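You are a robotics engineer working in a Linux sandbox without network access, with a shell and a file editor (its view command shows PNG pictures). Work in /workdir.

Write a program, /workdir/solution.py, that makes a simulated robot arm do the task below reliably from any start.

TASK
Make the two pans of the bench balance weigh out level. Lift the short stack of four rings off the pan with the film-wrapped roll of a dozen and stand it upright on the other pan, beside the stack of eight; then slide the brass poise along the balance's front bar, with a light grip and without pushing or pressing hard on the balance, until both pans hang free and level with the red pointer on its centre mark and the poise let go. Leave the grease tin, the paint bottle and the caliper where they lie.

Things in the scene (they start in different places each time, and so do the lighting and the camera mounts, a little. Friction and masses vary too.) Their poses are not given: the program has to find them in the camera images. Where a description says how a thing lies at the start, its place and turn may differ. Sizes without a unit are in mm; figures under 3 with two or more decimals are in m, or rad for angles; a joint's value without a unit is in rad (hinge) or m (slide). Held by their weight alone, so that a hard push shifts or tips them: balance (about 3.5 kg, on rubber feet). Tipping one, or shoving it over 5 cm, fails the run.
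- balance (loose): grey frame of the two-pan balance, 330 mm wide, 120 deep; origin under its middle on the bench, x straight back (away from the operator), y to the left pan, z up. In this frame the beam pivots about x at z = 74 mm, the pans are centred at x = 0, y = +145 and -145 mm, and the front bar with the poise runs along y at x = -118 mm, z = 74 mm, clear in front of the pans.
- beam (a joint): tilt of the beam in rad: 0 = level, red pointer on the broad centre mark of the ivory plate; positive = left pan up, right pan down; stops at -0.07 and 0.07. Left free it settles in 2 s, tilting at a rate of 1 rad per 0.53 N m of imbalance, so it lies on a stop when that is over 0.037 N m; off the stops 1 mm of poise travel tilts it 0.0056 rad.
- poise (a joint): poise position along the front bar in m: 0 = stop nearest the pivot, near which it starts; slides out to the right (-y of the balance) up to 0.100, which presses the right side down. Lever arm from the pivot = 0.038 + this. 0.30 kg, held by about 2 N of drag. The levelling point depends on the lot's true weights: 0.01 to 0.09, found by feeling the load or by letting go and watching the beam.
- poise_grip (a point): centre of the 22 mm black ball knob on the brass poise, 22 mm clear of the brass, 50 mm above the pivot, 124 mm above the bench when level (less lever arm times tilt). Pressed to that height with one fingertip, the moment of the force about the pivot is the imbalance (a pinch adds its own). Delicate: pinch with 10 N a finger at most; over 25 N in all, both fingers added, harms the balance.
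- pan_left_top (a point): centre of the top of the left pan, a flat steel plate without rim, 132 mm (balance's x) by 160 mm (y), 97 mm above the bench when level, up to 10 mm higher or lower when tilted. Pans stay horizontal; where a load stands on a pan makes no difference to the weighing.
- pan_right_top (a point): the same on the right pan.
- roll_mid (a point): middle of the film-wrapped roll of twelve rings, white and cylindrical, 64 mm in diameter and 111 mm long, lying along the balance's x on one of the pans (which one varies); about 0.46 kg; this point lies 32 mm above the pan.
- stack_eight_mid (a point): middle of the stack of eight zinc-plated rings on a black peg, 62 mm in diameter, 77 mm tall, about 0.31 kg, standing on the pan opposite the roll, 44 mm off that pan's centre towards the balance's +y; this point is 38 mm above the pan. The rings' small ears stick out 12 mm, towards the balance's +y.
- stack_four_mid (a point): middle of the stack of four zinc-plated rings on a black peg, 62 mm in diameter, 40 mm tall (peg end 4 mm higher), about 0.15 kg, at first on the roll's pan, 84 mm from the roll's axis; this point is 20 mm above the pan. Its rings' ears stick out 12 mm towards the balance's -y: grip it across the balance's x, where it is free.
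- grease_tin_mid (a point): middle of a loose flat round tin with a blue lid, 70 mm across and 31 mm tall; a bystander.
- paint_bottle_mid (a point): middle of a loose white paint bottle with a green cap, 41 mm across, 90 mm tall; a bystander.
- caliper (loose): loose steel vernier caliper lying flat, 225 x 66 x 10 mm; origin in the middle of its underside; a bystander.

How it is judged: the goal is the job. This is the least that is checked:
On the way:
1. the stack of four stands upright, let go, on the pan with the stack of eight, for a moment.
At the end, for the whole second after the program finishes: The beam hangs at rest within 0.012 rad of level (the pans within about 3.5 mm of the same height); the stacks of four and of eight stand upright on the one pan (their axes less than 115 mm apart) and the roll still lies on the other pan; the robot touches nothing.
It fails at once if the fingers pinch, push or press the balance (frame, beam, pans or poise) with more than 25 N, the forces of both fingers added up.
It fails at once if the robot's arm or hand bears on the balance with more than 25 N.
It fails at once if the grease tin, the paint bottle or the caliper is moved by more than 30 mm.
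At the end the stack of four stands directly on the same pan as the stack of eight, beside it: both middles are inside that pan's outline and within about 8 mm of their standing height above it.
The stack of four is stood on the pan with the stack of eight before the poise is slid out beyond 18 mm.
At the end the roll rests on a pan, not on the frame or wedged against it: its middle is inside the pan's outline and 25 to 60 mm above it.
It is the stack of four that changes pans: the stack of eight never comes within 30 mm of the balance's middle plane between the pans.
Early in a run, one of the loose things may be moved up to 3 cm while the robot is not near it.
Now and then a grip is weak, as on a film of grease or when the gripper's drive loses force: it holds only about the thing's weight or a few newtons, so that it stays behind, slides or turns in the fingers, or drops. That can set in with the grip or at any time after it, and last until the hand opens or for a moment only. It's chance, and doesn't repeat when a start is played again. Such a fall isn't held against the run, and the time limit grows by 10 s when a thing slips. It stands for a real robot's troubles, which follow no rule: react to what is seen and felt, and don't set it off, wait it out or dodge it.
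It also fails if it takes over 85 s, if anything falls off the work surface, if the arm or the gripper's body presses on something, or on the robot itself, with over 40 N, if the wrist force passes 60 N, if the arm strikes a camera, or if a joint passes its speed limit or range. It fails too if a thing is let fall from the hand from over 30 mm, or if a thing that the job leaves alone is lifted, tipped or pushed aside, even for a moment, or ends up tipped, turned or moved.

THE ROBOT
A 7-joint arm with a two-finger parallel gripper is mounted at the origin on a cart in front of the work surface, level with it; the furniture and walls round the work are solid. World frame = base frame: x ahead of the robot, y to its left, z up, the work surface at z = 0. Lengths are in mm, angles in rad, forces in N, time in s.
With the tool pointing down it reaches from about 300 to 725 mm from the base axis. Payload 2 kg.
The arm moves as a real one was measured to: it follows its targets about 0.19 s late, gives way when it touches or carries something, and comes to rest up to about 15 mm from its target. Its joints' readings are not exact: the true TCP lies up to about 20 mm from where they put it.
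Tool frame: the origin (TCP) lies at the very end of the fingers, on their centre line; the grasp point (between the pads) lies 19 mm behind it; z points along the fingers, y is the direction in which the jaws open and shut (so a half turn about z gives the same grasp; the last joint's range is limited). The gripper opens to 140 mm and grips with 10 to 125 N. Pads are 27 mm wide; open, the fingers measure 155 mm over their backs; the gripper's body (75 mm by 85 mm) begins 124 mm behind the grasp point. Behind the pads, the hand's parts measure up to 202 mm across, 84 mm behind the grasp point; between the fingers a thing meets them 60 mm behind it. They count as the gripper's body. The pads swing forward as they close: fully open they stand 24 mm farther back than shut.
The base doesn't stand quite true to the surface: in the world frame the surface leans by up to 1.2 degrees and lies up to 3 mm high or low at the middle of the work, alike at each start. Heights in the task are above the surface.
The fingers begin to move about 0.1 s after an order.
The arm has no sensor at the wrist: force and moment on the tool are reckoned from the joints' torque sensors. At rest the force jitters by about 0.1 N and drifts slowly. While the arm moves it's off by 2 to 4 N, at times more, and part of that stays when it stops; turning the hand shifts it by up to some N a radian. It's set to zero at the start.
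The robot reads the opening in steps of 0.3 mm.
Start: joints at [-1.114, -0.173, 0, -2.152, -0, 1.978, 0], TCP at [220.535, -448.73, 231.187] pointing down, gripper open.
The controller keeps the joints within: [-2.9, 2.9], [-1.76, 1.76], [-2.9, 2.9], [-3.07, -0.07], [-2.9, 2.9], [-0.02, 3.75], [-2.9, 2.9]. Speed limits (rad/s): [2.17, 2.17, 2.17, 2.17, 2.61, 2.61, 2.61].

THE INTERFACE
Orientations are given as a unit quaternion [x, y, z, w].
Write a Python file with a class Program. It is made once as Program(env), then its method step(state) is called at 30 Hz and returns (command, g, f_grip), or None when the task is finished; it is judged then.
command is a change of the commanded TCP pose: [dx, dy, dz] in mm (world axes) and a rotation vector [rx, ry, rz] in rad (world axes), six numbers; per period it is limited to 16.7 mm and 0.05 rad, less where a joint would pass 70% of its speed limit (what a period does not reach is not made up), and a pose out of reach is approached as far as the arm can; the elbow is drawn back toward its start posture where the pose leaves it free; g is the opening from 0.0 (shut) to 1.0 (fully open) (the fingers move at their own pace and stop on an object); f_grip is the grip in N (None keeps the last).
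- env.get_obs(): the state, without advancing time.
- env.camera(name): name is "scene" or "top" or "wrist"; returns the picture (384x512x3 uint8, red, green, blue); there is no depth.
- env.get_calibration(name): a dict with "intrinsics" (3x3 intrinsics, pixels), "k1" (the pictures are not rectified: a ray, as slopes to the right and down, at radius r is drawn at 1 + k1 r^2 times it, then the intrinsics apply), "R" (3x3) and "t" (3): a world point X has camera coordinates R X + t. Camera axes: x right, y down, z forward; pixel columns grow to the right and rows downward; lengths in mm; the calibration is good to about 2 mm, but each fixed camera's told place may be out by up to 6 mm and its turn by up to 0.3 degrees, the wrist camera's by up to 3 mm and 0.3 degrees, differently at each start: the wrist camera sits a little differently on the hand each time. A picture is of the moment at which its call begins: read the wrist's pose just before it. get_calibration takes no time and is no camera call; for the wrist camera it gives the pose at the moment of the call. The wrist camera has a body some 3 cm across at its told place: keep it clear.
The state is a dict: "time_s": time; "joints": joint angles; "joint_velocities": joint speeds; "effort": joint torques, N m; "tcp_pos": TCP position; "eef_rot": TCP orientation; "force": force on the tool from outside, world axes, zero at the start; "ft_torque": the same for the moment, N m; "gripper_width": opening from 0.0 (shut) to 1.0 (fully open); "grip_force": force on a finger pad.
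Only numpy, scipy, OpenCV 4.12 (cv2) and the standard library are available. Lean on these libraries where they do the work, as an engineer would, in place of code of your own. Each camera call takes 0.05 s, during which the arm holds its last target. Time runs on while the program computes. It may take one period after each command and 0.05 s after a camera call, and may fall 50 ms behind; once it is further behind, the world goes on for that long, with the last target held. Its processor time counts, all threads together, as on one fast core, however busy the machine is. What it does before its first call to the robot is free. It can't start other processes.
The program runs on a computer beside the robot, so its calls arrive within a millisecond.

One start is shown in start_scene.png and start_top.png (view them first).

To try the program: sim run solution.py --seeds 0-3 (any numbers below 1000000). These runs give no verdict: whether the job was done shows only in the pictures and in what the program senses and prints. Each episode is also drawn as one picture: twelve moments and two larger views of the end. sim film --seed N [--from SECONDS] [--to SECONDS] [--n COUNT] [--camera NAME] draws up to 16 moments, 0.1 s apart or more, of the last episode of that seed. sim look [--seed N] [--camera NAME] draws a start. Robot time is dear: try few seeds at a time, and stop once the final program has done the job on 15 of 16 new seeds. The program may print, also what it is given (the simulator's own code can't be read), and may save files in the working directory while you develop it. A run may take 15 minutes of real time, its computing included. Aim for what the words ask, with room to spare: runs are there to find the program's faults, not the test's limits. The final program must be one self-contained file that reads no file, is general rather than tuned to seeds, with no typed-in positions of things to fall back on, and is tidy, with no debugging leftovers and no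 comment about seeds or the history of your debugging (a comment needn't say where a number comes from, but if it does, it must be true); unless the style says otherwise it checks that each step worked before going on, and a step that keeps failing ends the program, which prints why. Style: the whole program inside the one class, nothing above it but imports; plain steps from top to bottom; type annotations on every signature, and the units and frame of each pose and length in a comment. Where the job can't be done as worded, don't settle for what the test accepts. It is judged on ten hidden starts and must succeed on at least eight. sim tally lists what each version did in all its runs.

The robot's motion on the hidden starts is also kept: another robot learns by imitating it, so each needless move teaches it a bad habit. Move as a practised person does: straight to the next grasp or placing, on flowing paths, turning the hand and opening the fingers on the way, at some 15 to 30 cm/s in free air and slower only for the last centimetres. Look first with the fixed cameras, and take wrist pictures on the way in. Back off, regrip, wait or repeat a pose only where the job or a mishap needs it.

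View /workdir/start_scene.png

View /workdir/start_top.png

```bash
cd /workdir; ls -la; sim --help; sim run --help; sim look --help; sim film --help; nproc; python3 -c "import cv2,scipy,numpy;print(cv2.__version__,scipy.__version__,numpy.__version__)"
```

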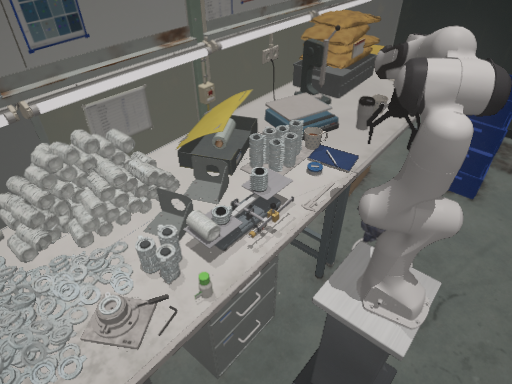

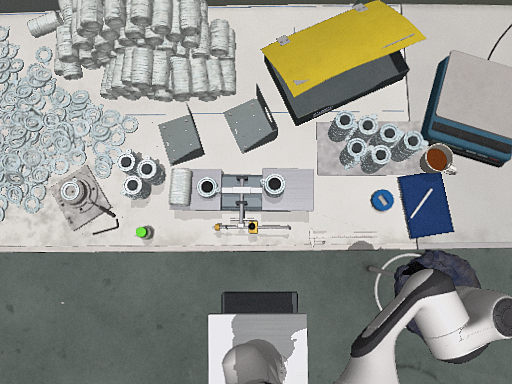

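```text
total 656
drwxr-xr-x  3 agent agent   4096 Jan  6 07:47 .
drwxr-xr-x 23 root  root    4096 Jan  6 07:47 ..
drwxr-xr-x  2 agent agent   4096 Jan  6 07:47 pics
-rw-r--r--  1 agent agent 276441 Jan  1  1970 start_scene.png
-rw-r--r--  1 agent agent 380461 Jan  1  1970 start_top.png
usage: sim [-h] {run,look,film,tally} ...

positional arguments:
  {run,look,film,tally}

options:
  -h, --help            show this help message and exit
usage: sim run [-h] [--seeds SEEDS] [--film] program

positional arguments:
  program

options:
  -h, --help     show this help message and exit
  --seeds SEEDS
  --film
usage: sim look [-h] [--seed SEED] [--camera CAMERA]

options:
  -h, --help       show this help message and exit
  --seed SEED
  --camera CAMERA
usage: sim film [-h] [--seed SEED] [--from START] [--to STOP] [--n N]
                [--camera CAMERA]

options:
  -h, --help       show this help message and exit
  --seed SEED
  --from START
  --to STOP
  --n N
  --camera CAMERA
4
4.12.0 1.16.1 2.3.5
```

```bash
cd /workdir; for s in 0 1 2 3; do sim look --seed $s --camera top; done; sim look --seed 0 --camera wrist; sim look --seed 0; ls pics; sim tally
```

```text
picture: /workdir/pics/look_1.png
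picture: /workdir/pics/look_2.png
picture: /workdir/pics/look_3.png
picture: /workdir/pics/look_4.png
picture: /workdir/pics/look_5.png
picture: /workdir/pics/look_6.png
look_1.png
look_2.png
look_3.png
look_4.png
look_5.png
look_6.png
no runs yet
```

```bash
cd /workdir; python3 -c "
import cv2,numpy as np
im=[cv2.imread(f'pics/look_{i}.png') for i in range(1,7)]
print([i.shape for i in im])
cv2.imwrite('m.png',np.vstack([np.hstack(im[:3]),np.hstack(im[3:])]))
t=cv2.imread('start_top.png')[140:260,140:340]
cv2.imwrite('z.png',cv2.resize(t,None,fx=6,fy=6,interpolation=cv2.INTER_CUBIC))
"
```

View /workdir/m.png

View /workdir/z.png

```text
[(384, 512, 3), (384, 512, 3), (384, 512, 3), (384, 512, 3), (384, 512, 3), (384, 512, 3)]
```

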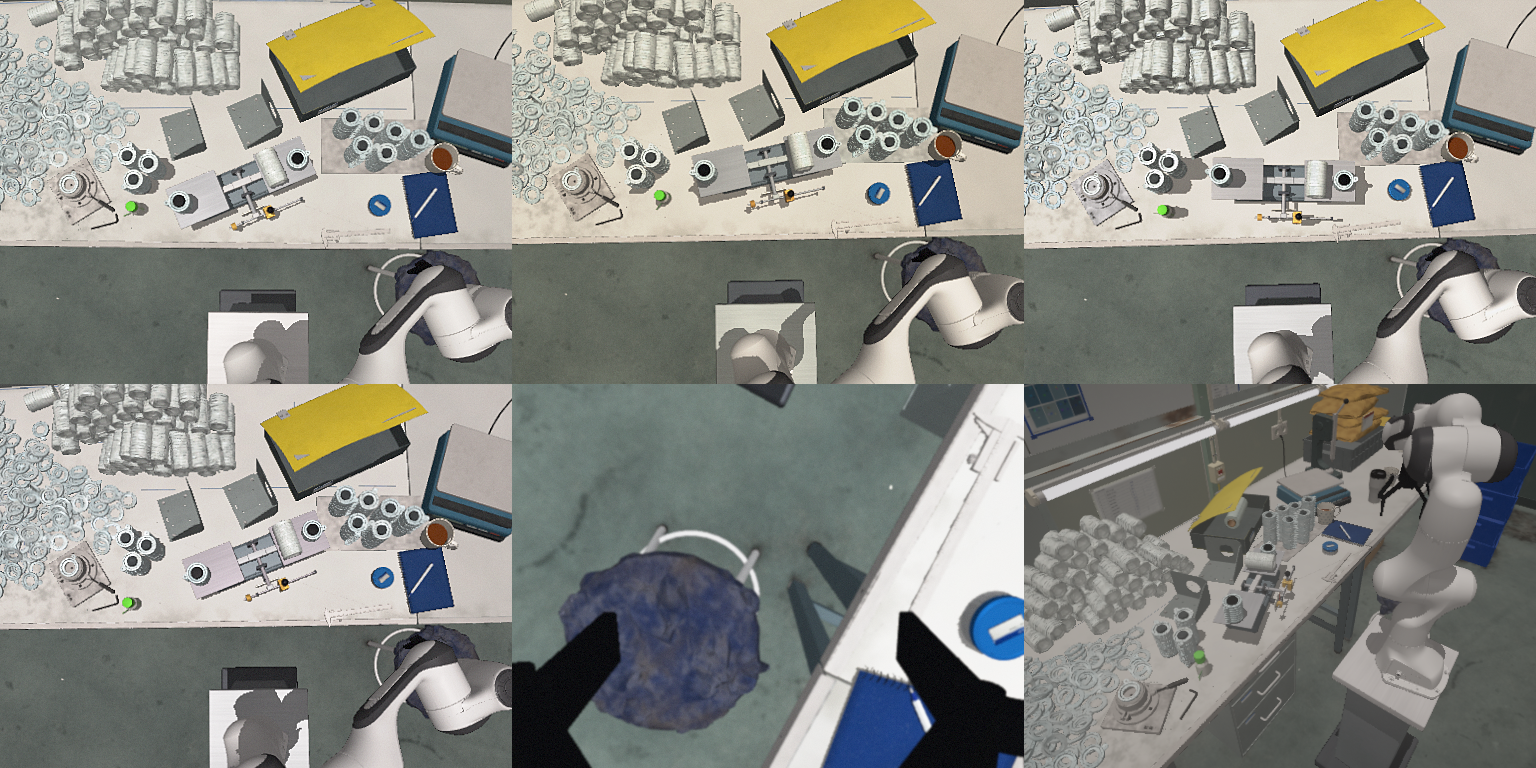

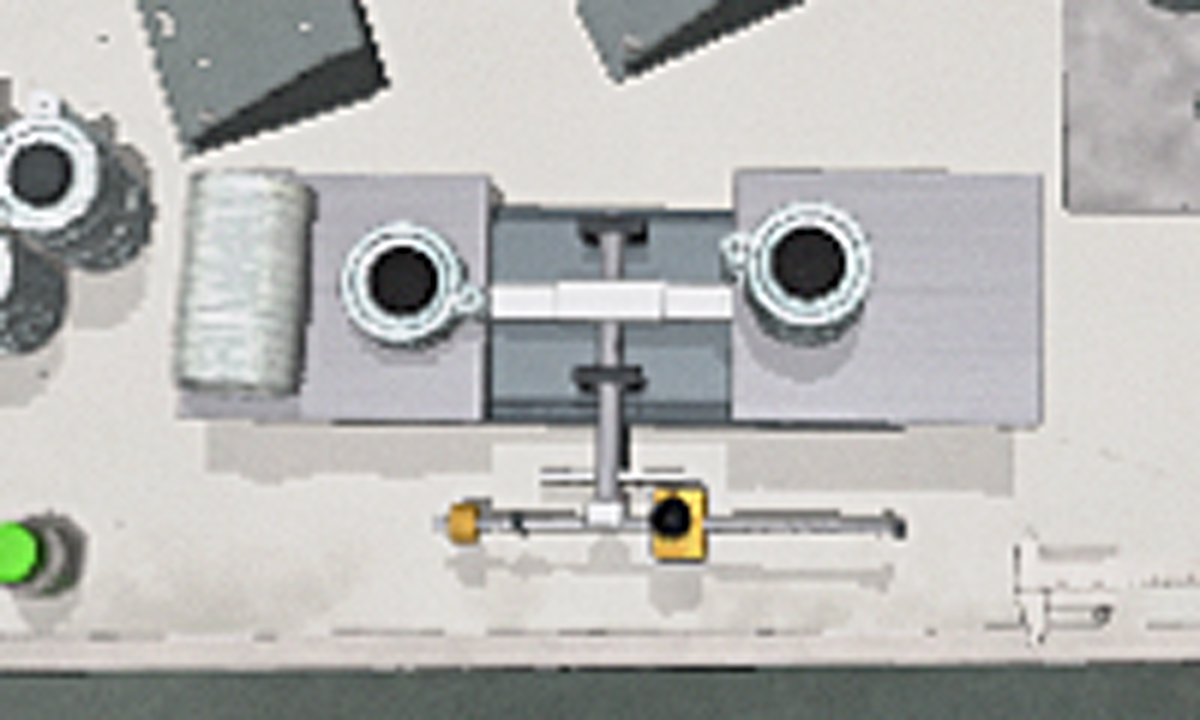

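```bash
cd /workdir; mkdir -p dev data; cat > dev/probe0.py <<'E'
import numpy as np, pickle, os, time
class Program:
    def __init__(self, env): self.env=env
    def step(self, s):
        e=self.env
        d={'state':s}
        for c in ('top','scene','wrist'):
            d[c]=(e.get_calibration(c),e.camera(c))
        n=len(os.listdir('/workdir/data'))
        pickle.dump(d,open(f'/workdir/data/start_{n}.pkl','wb'))
        print(n)
        if n==0:
            print(s)
            for c in ('top','scene','wrist'): print(c,d[c][0])
        return None
E
time sim run dev/probe0.py --seeds 0-0; ls data
```

```text
seed 0: ran (1.45 s)
  peaks (forces smoothed over 0.04 s; joint_speed as a share of its limit): {'wrist_N': 0.04, 'joint_speed': 0.0}
  printed:
    0
    {'time_s': 0.0, 'joints': array([-1.11400853e+00, -1.74304867e-01,  1.69554305e-05, -2.15411490e+00,
           -1.12514327e-07,  1.97846826e+00,  1.67130183e-05]), 'joint_velocities': array([-0.00194783, -0.00113455, -0.00166017,  0.00011695,  0.0007659 ,
            0.0031376 ,  0.00045042]), 'effort': array([ 8.10220251e-03, -2.61557898e+01, -1.65225255e-01,  2.39800194e+01,
            6.59893698e-01,  2.53647409e+00,  5.47312858e-02]), 'tcp_pos': array([ 220.14971602, -447.93738377,  230.51174469]), 'eef_rot': array([ 8.48842415e-01, -5.28645537e-01, -5.70289845e-04, -3.53361367e-04]), 'force': array([0., 0., 0.]), 'ft_torque': array([-0.00185138, -0.00119754, -0.00278477]), 'grip_force': 0.0, 'gripper_width': 1.0007142857142854}
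    top {'intrinsics': array([[432.09592743,   0.        , 257.69101922],
           [  0.        , 432.09592743, 196.28817366],
           [  0.        ,   0.        ,   1.        ]]), 'k1': -0.06004958759731369, 'R': array([[ 0.00259   , -0.99989582,  0.01420005],
           [-0.98989669, -0.00457669, -0.14171662],
           [ 0.14176684, -0.01368954, -0.98980541]]), 't': array([   1.81375718,  520.33342889, 1344.5744463 ])}
    scene {'intrinsics': array([[347.37919481,   0.        , 257.72093847],
           [  0.        , 347.37919481, 192.40776075],
           [  0.        ,   0.        ,   1.        ]]), 'k1': -0.04775627225543348, 'R': array([[-0.79719536, -0.60346453, -0.01761035],
           [-0.37701351,  0.5204054 , -0.76618473],
           [ 0.47152983, -0.60415957, -0.64237905]]), 't': array([ 365.95135805,  268.71581678, 1108.57929935])}
    wrist {'intrinsics': array([[420.59061393,   0.        , 258.75056041],
           [  0.        , 420.59061393, 186.94661125],
           [  0.        ,   0.        ,   1.        ]]), 'k1': 0.054167948042083996, 'R': array([[ 0.89792117,  0.44015483, -0.00114268],
           [ 0.42674797, -0.86992925,  0.24720289],
           [ 0.10781349, -0.22245634, -0.96896307]]), 't': array([  -7.37685826, -516.88912806,  337.66130176])}
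1 run
start_0.pkl

real	0m3.657s
user	0m0.028s
sys	0m0.014s
```

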